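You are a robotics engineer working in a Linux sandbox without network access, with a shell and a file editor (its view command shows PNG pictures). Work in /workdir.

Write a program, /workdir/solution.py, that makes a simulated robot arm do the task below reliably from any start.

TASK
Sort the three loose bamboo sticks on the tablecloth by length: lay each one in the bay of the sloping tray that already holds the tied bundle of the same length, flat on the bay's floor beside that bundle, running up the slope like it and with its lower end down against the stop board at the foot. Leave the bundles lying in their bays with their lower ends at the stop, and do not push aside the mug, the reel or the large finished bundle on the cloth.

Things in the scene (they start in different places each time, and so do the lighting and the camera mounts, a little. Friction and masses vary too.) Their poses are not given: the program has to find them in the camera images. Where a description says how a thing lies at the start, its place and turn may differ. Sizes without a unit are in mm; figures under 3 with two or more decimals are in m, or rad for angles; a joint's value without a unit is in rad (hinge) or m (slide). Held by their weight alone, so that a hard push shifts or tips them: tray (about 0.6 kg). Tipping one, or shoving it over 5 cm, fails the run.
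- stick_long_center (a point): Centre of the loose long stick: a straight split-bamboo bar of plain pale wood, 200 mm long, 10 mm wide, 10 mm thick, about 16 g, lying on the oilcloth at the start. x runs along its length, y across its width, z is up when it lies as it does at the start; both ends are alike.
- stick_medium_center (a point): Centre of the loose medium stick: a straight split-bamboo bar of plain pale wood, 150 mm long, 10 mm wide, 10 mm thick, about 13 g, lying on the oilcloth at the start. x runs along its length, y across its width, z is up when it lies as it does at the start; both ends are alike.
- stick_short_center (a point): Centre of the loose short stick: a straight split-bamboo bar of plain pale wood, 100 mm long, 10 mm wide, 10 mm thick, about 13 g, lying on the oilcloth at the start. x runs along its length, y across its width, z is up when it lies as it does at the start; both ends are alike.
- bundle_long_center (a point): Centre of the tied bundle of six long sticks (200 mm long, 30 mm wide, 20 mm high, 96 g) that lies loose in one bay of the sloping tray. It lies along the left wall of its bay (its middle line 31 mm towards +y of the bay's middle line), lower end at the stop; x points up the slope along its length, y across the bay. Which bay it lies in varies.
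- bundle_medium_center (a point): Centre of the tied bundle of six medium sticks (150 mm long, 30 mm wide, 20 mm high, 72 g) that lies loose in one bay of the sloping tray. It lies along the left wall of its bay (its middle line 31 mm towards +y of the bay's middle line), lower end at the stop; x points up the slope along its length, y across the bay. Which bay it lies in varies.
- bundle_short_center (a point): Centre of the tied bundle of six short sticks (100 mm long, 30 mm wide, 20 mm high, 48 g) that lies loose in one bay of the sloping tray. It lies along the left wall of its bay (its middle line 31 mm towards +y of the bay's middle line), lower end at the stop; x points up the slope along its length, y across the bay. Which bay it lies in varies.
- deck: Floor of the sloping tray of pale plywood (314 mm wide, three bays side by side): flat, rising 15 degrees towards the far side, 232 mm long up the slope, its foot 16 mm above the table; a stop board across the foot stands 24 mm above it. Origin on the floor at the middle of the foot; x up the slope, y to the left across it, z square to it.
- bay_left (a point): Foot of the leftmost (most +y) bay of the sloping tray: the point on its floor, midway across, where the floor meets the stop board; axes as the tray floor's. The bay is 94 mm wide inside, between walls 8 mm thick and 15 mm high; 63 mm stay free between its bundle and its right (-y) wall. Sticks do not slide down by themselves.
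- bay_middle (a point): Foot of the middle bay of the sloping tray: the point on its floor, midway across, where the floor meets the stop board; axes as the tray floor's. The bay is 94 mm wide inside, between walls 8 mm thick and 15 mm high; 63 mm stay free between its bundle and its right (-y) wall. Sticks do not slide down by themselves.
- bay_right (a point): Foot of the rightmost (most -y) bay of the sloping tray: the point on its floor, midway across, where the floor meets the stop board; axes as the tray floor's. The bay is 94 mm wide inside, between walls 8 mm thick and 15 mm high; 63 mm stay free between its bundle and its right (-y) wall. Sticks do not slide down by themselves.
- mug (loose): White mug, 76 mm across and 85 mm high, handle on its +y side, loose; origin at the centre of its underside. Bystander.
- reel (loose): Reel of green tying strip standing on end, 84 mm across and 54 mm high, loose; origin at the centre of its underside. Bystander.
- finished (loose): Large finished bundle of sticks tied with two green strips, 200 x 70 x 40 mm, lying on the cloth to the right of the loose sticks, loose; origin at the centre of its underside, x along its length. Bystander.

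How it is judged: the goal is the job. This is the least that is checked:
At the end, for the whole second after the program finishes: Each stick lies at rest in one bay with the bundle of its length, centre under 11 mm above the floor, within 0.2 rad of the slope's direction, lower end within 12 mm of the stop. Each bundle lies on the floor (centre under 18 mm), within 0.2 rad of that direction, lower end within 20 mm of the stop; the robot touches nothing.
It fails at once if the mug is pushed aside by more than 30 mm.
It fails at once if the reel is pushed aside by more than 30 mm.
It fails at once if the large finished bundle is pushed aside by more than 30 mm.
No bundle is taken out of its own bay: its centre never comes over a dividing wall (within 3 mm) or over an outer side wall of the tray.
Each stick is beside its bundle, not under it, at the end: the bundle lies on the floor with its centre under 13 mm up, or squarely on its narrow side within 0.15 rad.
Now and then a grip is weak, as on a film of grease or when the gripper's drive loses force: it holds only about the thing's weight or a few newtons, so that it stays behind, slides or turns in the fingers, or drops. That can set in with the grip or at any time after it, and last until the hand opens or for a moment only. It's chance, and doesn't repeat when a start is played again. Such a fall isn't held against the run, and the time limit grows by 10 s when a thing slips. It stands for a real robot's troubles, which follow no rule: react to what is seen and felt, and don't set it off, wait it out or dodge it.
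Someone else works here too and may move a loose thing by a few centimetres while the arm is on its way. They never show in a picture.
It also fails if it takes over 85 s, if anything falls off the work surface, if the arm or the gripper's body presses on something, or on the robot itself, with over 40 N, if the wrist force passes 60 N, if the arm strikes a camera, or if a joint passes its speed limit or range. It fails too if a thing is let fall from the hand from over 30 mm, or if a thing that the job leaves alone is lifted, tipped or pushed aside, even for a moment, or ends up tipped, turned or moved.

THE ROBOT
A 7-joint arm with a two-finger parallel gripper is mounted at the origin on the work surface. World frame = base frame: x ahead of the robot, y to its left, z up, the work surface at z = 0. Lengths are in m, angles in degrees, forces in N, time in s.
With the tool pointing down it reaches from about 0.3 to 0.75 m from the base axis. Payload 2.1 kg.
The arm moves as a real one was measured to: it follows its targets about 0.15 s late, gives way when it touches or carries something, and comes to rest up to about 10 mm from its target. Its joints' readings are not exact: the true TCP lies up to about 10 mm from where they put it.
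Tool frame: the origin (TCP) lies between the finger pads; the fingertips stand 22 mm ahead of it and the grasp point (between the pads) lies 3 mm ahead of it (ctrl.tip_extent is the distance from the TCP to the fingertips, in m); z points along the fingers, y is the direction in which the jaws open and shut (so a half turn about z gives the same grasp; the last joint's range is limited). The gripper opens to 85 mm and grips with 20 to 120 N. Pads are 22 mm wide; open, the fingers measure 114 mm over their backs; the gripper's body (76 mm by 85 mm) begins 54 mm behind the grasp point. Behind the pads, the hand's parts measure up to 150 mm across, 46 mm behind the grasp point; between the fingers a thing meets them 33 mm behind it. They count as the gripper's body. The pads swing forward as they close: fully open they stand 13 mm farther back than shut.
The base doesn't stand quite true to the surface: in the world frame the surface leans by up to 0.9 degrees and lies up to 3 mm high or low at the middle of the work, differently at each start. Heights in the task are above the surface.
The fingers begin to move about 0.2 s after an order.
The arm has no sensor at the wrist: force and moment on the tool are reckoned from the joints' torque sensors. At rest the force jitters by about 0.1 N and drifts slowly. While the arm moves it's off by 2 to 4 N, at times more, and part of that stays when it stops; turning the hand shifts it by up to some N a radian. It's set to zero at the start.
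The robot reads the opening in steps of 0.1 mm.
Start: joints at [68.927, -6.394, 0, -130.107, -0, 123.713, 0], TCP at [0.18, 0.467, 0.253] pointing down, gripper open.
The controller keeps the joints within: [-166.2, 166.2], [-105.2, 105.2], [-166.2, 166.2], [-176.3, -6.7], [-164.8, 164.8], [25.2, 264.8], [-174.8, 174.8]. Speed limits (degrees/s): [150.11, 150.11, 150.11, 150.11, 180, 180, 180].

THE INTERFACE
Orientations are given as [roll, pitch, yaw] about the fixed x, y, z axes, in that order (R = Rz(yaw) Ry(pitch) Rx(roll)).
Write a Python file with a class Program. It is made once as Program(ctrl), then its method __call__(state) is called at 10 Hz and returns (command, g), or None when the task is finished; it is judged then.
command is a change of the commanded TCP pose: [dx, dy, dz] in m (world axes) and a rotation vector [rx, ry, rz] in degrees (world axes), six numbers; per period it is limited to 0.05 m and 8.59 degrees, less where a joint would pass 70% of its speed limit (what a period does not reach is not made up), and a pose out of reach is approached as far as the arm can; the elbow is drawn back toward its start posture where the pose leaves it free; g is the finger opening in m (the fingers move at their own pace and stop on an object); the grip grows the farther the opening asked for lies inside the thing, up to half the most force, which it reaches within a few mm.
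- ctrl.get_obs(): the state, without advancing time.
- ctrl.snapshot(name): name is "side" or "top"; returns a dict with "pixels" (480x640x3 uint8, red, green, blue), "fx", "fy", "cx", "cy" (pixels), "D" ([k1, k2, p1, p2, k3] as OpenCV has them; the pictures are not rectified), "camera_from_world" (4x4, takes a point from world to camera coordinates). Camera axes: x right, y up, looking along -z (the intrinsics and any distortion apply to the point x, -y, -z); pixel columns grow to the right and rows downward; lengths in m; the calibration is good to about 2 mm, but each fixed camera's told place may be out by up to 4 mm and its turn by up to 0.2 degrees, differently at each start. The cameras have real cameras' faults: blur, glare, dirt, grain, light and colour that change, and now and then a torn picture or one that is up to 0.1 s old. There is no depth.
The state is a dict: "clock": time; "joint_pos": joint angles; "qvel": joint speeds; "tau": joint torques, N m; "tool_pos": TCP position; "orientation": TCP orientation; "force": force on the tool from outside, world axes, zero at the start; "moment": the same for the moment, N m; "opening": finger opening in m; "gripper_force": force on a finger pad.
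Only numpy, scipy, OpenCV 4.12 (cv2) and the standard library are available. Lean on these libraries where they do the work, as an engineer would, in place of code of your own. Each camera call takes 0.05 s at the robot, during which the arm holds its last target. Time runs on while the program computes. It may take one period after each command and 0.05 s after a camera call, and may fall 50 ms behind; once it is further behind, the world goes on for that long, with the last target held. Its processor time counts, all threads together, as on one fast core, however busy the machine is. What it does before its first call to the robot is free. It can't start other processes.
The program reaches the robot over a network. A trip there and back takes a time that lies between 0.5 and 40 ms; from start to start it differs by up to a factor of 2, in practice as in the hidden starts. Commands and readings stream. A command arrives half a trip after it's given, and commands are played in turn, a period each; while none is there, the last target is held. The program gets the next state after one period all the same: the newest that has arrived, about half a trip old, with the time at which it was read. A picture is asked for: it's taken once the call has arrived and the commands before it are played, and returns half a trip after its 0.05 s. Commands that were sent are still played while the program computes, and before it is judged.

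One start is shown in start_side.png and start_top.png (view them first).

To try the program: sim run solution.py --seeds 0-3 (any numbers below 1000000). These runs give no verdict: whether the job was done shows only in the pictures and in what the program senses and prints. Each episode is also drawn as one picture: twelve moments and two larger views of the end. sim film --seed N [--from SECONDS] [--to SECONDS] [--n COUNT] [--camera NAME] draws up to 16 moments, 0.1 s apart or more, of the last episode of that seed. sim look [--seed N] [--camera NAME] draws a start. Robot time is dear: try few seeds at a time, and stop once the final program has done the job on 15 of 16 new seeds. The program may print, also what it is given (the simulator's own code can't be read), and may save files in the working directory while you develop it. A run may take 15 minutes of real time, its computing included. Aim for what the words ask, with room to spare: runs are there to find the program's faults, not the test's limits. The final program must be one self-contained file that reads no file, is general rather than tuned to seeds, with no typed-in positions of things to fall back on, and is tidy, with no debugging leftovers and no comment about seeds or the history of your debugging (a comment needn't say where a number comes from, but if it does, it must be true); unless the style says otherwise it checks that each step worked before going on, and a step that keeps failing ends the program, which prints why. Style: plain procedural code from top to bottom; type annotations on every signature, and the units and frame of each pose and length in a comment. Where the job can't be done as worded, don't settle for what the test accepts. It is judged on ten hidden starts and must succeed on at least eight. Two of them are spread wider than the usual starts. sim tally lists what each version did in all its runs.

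View /workdir/start_side.png

View /workdir/start_top.png

```bash
cd /workdir; ls -la; sim --help; sim run --help; sim look --help; sim film --help; nproc; python3 -c "import cv2,scipy,numpy;print(cv2.__version__,scipy.__version__,numpy.__version__)"
```

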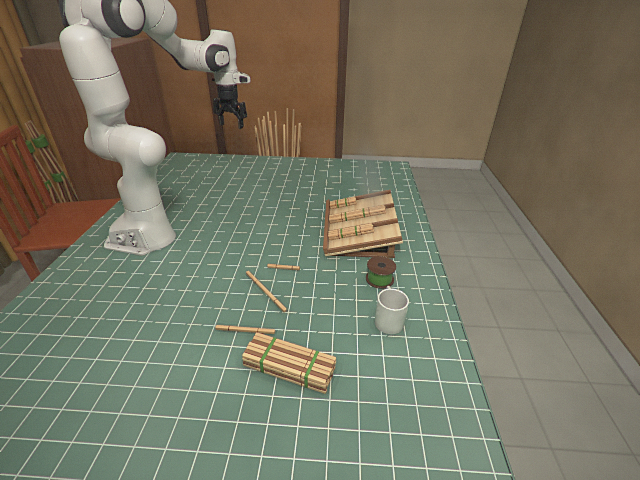

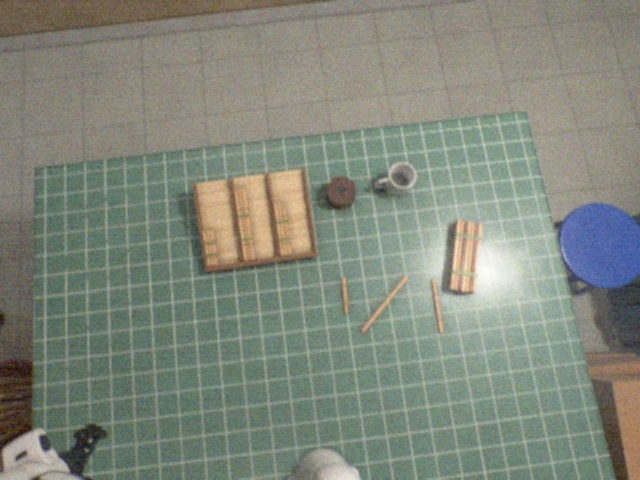

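```text
total 980
drwxr-xr-x  3 agent agent   4096 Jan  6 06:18 .
drwxr-xr-x 23 root  root    4096 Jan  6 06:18 ..
drwxr-xr-x  2 agent agent   4096 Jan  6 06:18 pics
-rw-r--r--  1 agent agent 523954 Jan  1  1970 start_side.png
-rw-r--r--  1 agent agent 464758 Jan  1  1970 start_top.png
usage: sim [-h] {run,look,film,tally} ...

positional arguments:
  {run,look,film,tally}

options:
  -h, --help            show this help message and exit
usage: sim run [-h] [--seeds SEEDS] [--film] program

positional arguments:
  program

options:
  -h, --help     show this help message and exit
  --seeds SEEDS
  --film
usage: sim look [-h] [--seed SEED] [--camera CAMERA]

options:
  -h, --help       show this help message and exit
  --seed SEED
  --camera CAMERA
usage: sim film [-h] [--seed SEED] [--from START] [--to STOP] [--n N]
                [--camera CAMERA]

options:
  -h, --help       show this help message and exit
  --seed SEED
  --from START
  --to STOP
  --n N
  --camera CAMERA
4
4.12.0 1.16.1 2.3.5
```

```bash
cd /workdir; mkdir -p data; cat > grab.py <<'E'
import numpy as np, pickle, os, glob
class Program:
    def __init__(s, ctrl):
        s.c=ctrl
    def __call__(s, st):
        out={'st':st,'top':[],'side':[]}
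        for i in range(5):
            for n in ('top','side'):
                out[n].append(s.c.snapshot(n))
        k=len(glob.glob('/workdir/data/g*.pkl'))
        import time
        pickle.dump(out,open('/workdir/data/g%d_%d.pkl'%(time.time()*1000,os.getpid()),'wb'))
        print(st, s.c.tip_extent, [a for a in dir(s.c) if a[0]!='_'])
        for n in ('top','side'):
            print({k:v for k,v in out[n][0].items() if k!='pixels'})
        return None
E
time sim run grab.py --seeds 0-1; ls data pics; sim tally
```

```text
seed 0: ran (1.84 s)
  peaks (forces smoothed over 0.04 s; joint_speed as a share of its limit): {'wrist_N': 0.04, 'joint_speed': 0.0}
  printed:
    {'clock': 0.0, 'joint_pos': array([ 6.89266881e+01, -6.43348348e+00,  2.80259756e-04, -1.30193905e+02,
           -2.53994635e-06,  1.23714089e+02,  2.66153584e-04]), 'qvel': array([-0.04012577, -0.01348766, -0.02170653,  0.01058893,  0.03102614,
            0.04207368,  0.0187404 ]), 'tau': array([ -0.14427532, -27.05021206,  -0.18554604,  23.00816556,
             0.65521998,   2.43518566,   0.09853329]), 'tool_pos': array([0.1795834 , 0.4660541 , 0.25297391]), 'orientation': array([1.79999966e+02, 4.63326643e-02, 6.89267018e+01]), 'force': array([0., 0., 0.]), 'moment': array([-0.00223334, -0.00144461, -0.0033593 ]), 'gripper_force': 0.0, 'opening': 0.08542799999999999} 0.022 ['PlanningError', 'get_obs', 'snapshot', 'tip_extent']
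    {'fx': 430.63, 'fy': 430.56, 'cx': 314.25, 'cy': 244.6, 'D': array([-0.04981,  0.05189, -0.00034,  0.00079, -0.01515]), 'camera_from_world': array([[-0.00586957, -0.99996201, -0.00644386, -0.04163425],
           [ 0.98166022, -0.00698981,  0.19051076, -0.59659559],
           [-0.19054856, -0.00520747,  0.98166396, -1.09141395],
           [ 0.        ,  0.        ,  0.        ,  1.        ]])}
    {'fx': 366.18, 'fy': 366.23, 'cx': 321.49, 'cy': 235.12, 'D': array([-0.03299,  0.0374 ,  0.00034, -0.00014, -0.01302]), 'camera_from_world': array([[ 0.99968787,  0.02334025,  0.00891066, -0.59777848],
           [-0.02021077,  0.54586546,  0.83762905, -0.01837306],
           [ 0.01468645, -0.83754769,  0.5461668 , -1.21904349],
           [ 0.        ,  0.        ,  0.        ,  1.        ]])}
seed 1: ran (1.84 s)
  peaks (forces smoothed over 0.04 s; joint_speed as a share of its limit): {'wrist_N': 0.04, 'joint_speed': 0.0}
  printed:
    {'clock': 0.0, 'joint_pos': array([ 6.89268601e+01, -6.43289923e+00,  3.10500459e-05, -1.30193651e+02,
            5.27716974e-05,  1.23714603e+02, -9.11801332e-05]), 'qvel': array([-0.0316385 , -0.0027737 ,  0.0391081 ,  0.03674303,  0.03060573,
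            0.01876522,  0.01295177]), 'tau': array([ -0.36177791, -26.65627702,  -0.40690859,  23.19068913,
             0.71018145,   2.48459664,   0.09715353]), 'tool_pos': array([0.17958501, 0.46605701, 0.25297161]), 'orientation': array([-1.79999960e+02,  4.61484665e-02,  6.89269528e+01]), 'force': array([0., 0., 0.]), 'moment': array([ 0.00331499, -0.00758455,  0.00224397]), 'gripper_force': 0.0, 'opening': 0.08542799999999999} 0.022 ['PlanningError', 'get_obs', 'snapshot', 'tip_extent']
    {'fx': 430.63, 'fy': 430.56, 'cx': 314.25, 'cy': 244.6, 'D': array([-0.04981,  0.05189, -0.00034,  0.00079, -0.01515]), 'camera_from_world': array([[-0.04207812, -0.9990929 , -0.00654301, -0.00698952],
           [ 0.98155196, -0.04256008,  0.18639846, -0.59650286],
           [-0.18650785,  0.001421  ,  0.98245244, -1.11584574],
           [ 0.        ,  0.        ,  0.        ,  1.        ]])}
    {'fx': 366.18, 'fy': 366.23, 'cx': 321.49, 'cy': 235.12, 'D': array([-0.03299,  0.0374 ,  0.00034, -0.00014, -0.01302]), 'camera_from_world': array([[ 0.99936624,  0.00443177, -0.03531958, -0.59356412],
           [ 0.02665603,  0.56442551,  0.82505351, -0.04839887],
           [ 0.02359172, -0.82547211,  0.56394967, -1.21880644],
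           [ 0.        ,  0.        ,  0.        ,  1.        ]])}
2 run
data:
g1799216390834_914.pkl
g1799216391570_915.pkl

pics:
version 1, grab.py: 2 runs, on seeds 0-1; peak wrist force 0 N, highest fall 0 mm, largest shift of a thing to be left alone 0 mm
The program as it stands hasn't run.

real	0m25.548s
user	0m0.119s
sys	0m0.030s
```

```bash
cd /workdir; sim run grab.py --seeds 2-9 | grep -c ran; sim look --seed 3; ls pics; python3 - <<'E'
import pickle,glob,cv2,numpy as np
fs=sorted(glob.glob('data/g*.pkl'))
for n in ('top','side'):
    ims=[pickle.load(open(f,'rb'))[n][0]['pixels'][...,::-1] for f in fs]
    cv2.imwrite(f'm_{n}.png',np.vstack([np.hstack(ims[i:i+3]) for i in (1,4,7)]))
E
```

View /workdir/m_top.png

View /workdir/m_side.png

```text
8
picture: /workdir/pics/look_1.png
look_1.png
```

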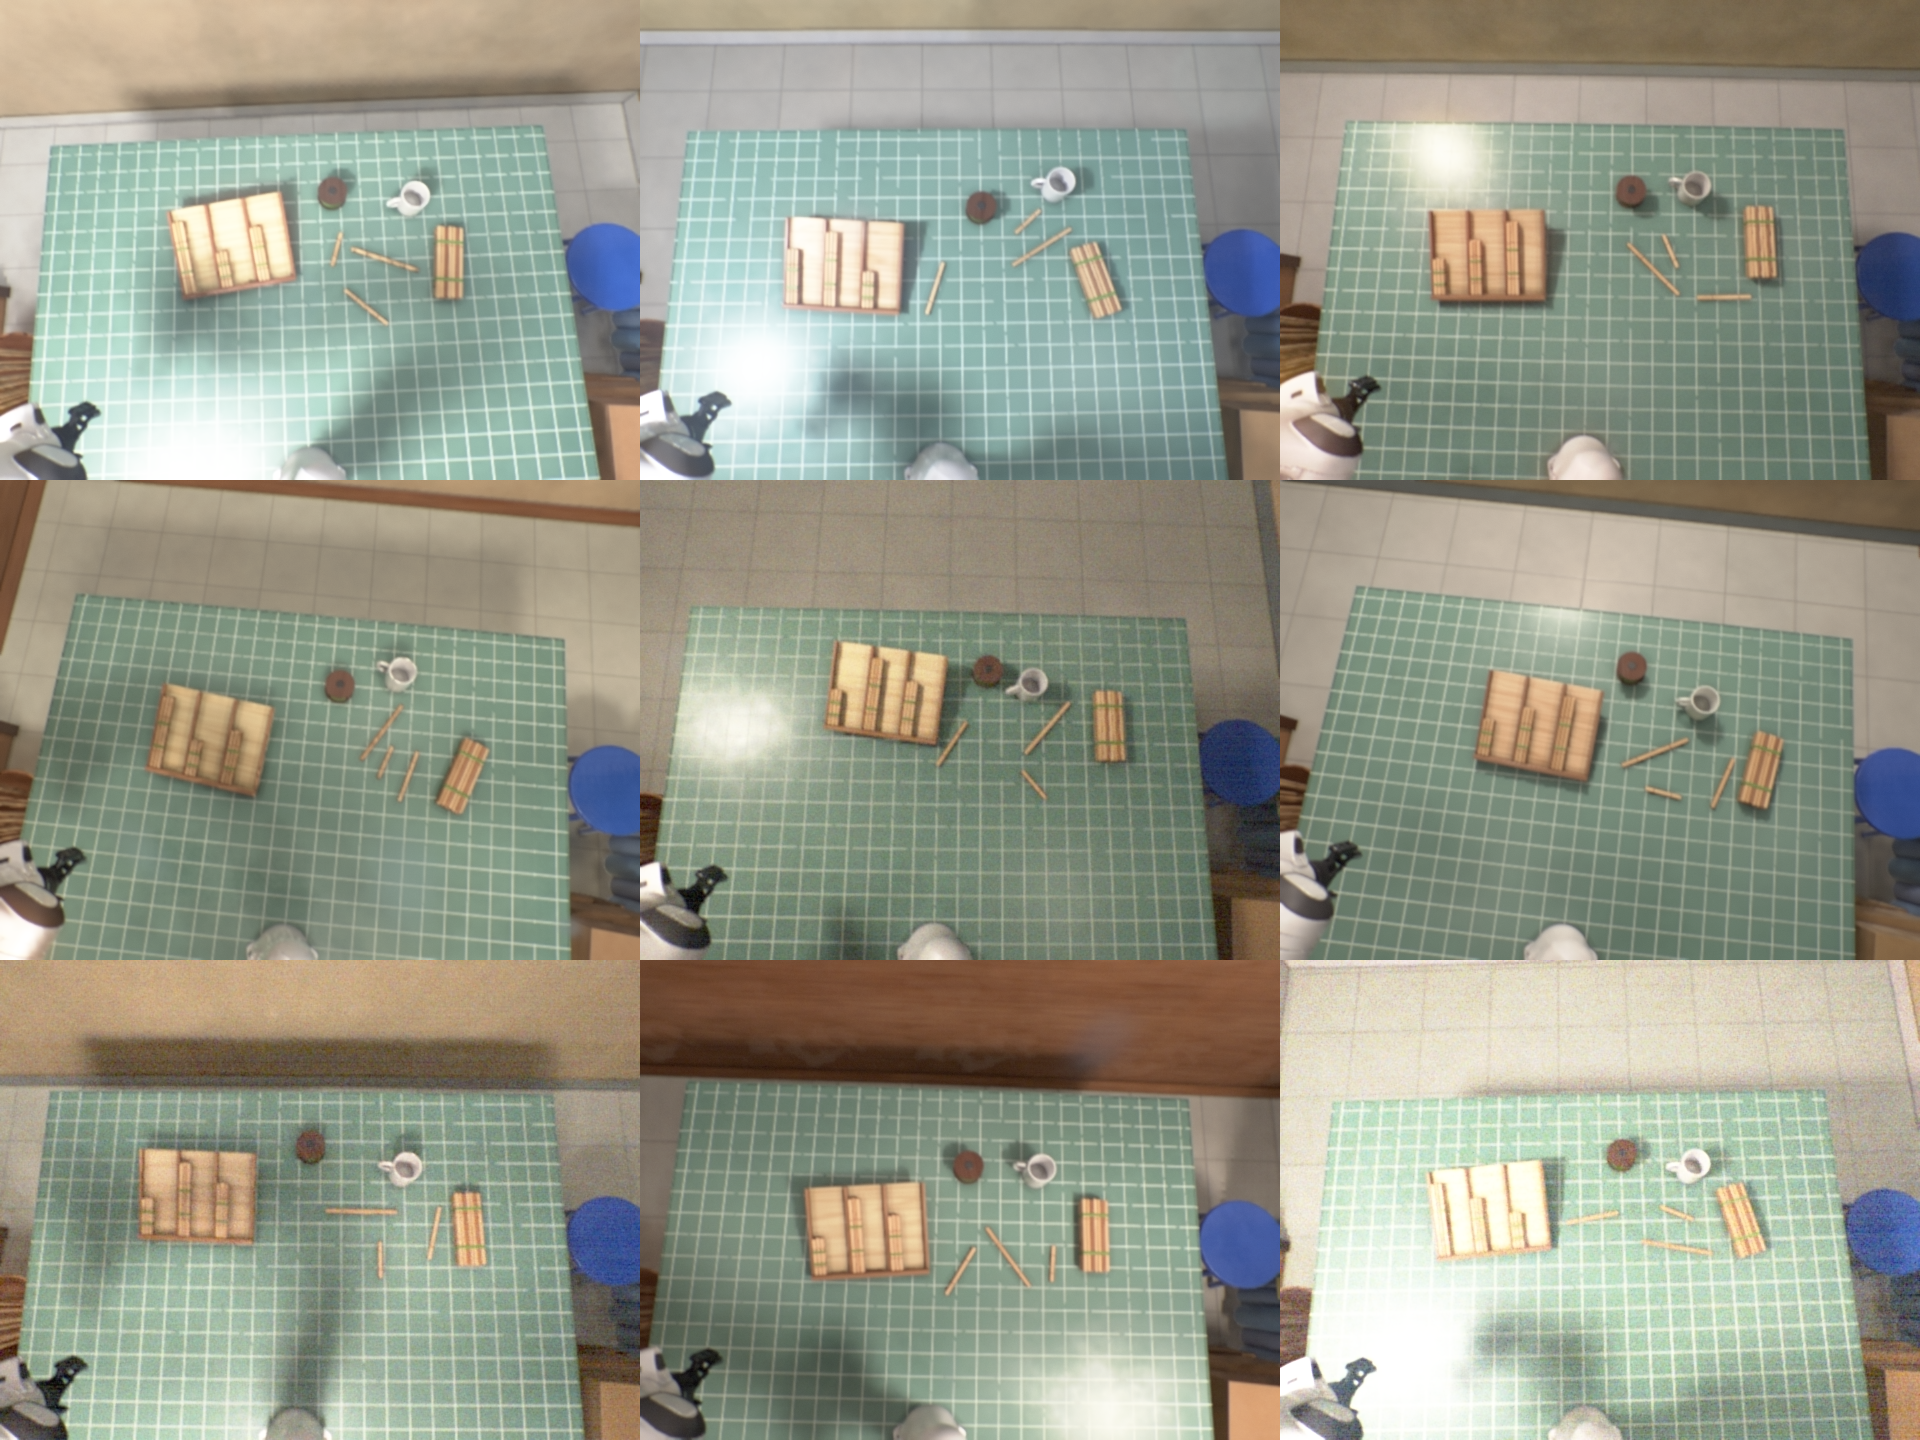

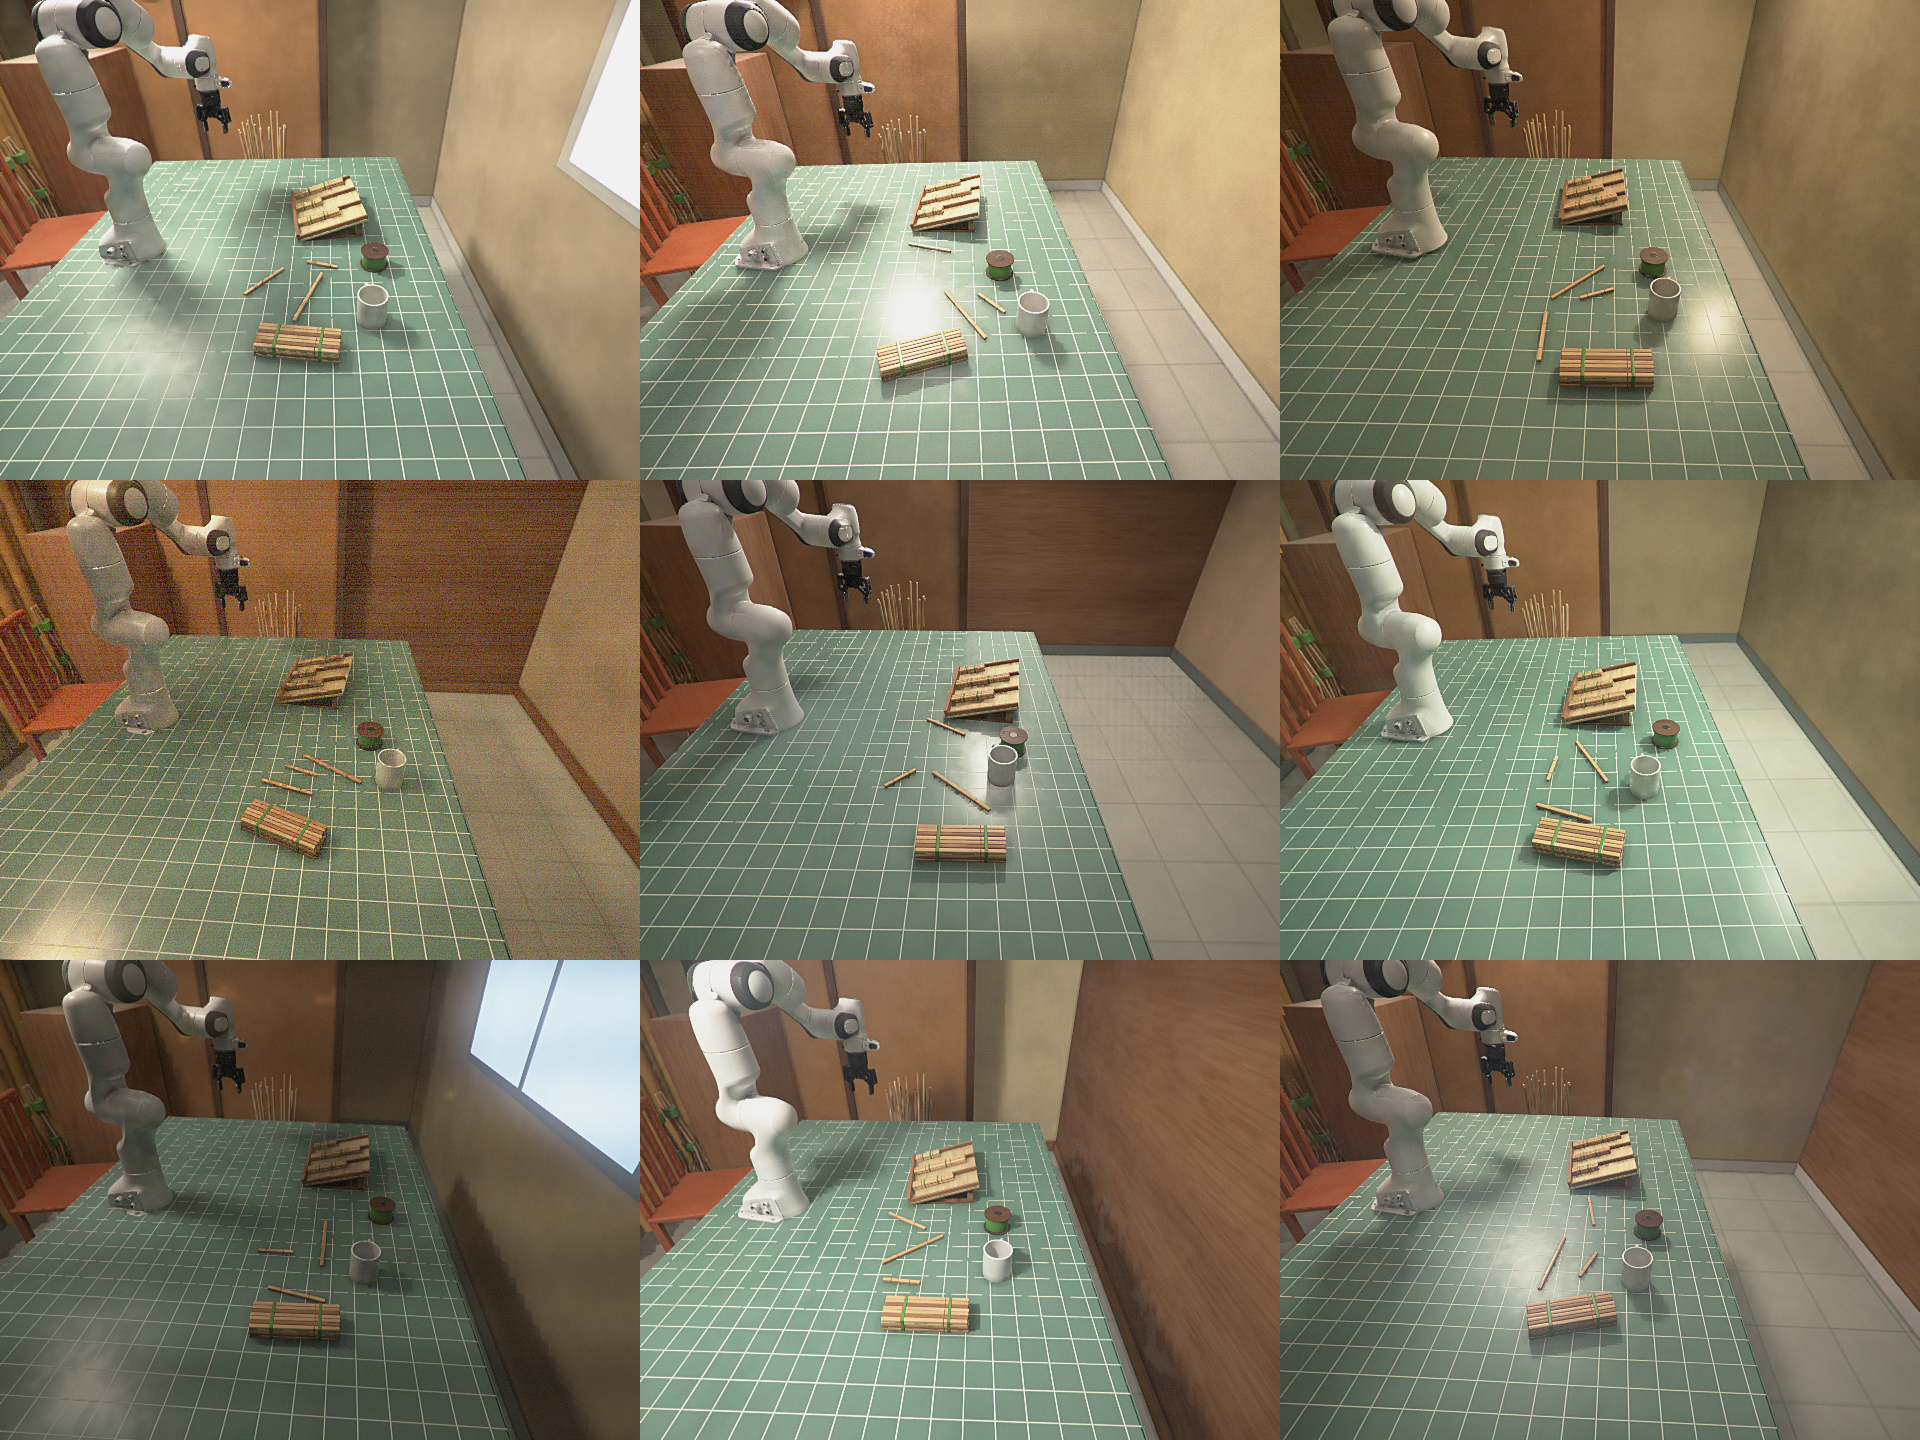

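```bash
cd /workdir; cat > util.py <<'E'
import pickle,glob,cv2,numpy as np
fs=sorted(glob.glob('data/g*.pkl'))
G=[pickle.load(open(f,'rb')) for f in fs]
def proj(s,P):
    T=s['camera_from_world'];p=(P@T[:3,:3].T+T[:3,3])*[1,-1,-1]
    x=p[...,0]/p[...,2];y=p[...,1]/p[...,2];k1,k2,p1,p2,k3=s['D'];r=x*x+y*y
    g=1+r*(k1+r*(k2+r*k3))
    return np.stack([s['fx']*(x*g+2*p1*x*y+p2*(r+2*x*x))+s['cx'],s['fy']*(y*g+p1*(r+2*y*y)+2*p2*x*y)+s['cy']],-1)
def avg(l): return np.mean([s['pixels'] for s in l],0).astype(np.float32)
def ortho(s,im,z=0.01,res=0.001,x0=.85,x1=.25,y0=.5,y1=-.55):
    X,Y=np.meshgrid(np.arange(x0,x1,-res),np.arange(y0,y1,-res),indexing='ij')
    uv=proj(s,np.stack([X,Y,X*0+z],-1)).astype(np.float32)
    return cv2.remap(im,uv,None,cv2.INTER_CUBIC)
E
python3 - <<'E'
from util import *
rows=[]
for i in (0,1,9):
    rows.append(np.hstack([ortho(G[i][n][0],avg(G[i][n]))[...,::-1] for n in ('top','side')]))
cv2.imwrite('o.png',np.vstack(rows))
rows=[]
for i in (0,8,9):
    r=[]
    for n,c in (('top',(.6,.2,0)),('side',(.6,.2,0.02))):
        u,v=proj(G[i][n][0],np.array(c)).astype(int)
        h=90 if n=='top' else 60
        r.append(cv2.resize(avg(G[i][n])[v-int(h*.75):v+int(h*.75),u-h:u+h,::-1],(900,675),interpolation=cv2.INTER_CUBIC))
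    rows.append(np.hstack(r))
cv2.imwrite('o2.png',np.vstack(rows))
for g in G: print([np.round(s['pixels'].mean((0,1))).astype(int).tolist() for s in g['top']])
E
```

View /workdir/o.png

View /workdir/o2.png

```text
[[147, 151, 139], [147, 151, 139], [147, 151, 139], [147, 151, 139], [147, 151, 139]]
[[172, 180, 167], [172, 180, 167], [172, 180, 167], [172, 180, 167], [172, 180, 167]]
[[158, 172, 168], [158, 172, 168], [158, 172, 168], [158, 172, 168], [158, 172, 168]]
[[137, 138, 122], [137, 138, 122], [137, 138, 122], [137, 138, 122], [137, 138, 122]]
[[138, 141, 122], [140, 142, 123], [140, 142, 123], [137, 139, 121], [138, 140, 122]]
[[132, 134, 117], [133, 135, 118], [133, 135, 117], [133, 135, 118], [133, 135, 117]]
[[138, 141, 125], [138, 141, 125], [138, 141, 125], [138, 141, 125], [138, 141, 125]]
[[149, 150, 129], [147, 148, 128], [148, 149, 128], [150, 151, 130], [149, 150, 129]]
[[128, 124, 107], [126, 122, 105], [124, 120, 103], [125, 120, 103], [124, 120, 103]]
[[200, 205, 187], [200, 205, 187], [200, 205, 187], [200, 205, 188], [200, 205, 187]]
[ WARN:0@2.283] global loadsave.cpp:1063 imwrite_ Unsupported depth image for selected encoder is fallbacked to CV_8U.
```

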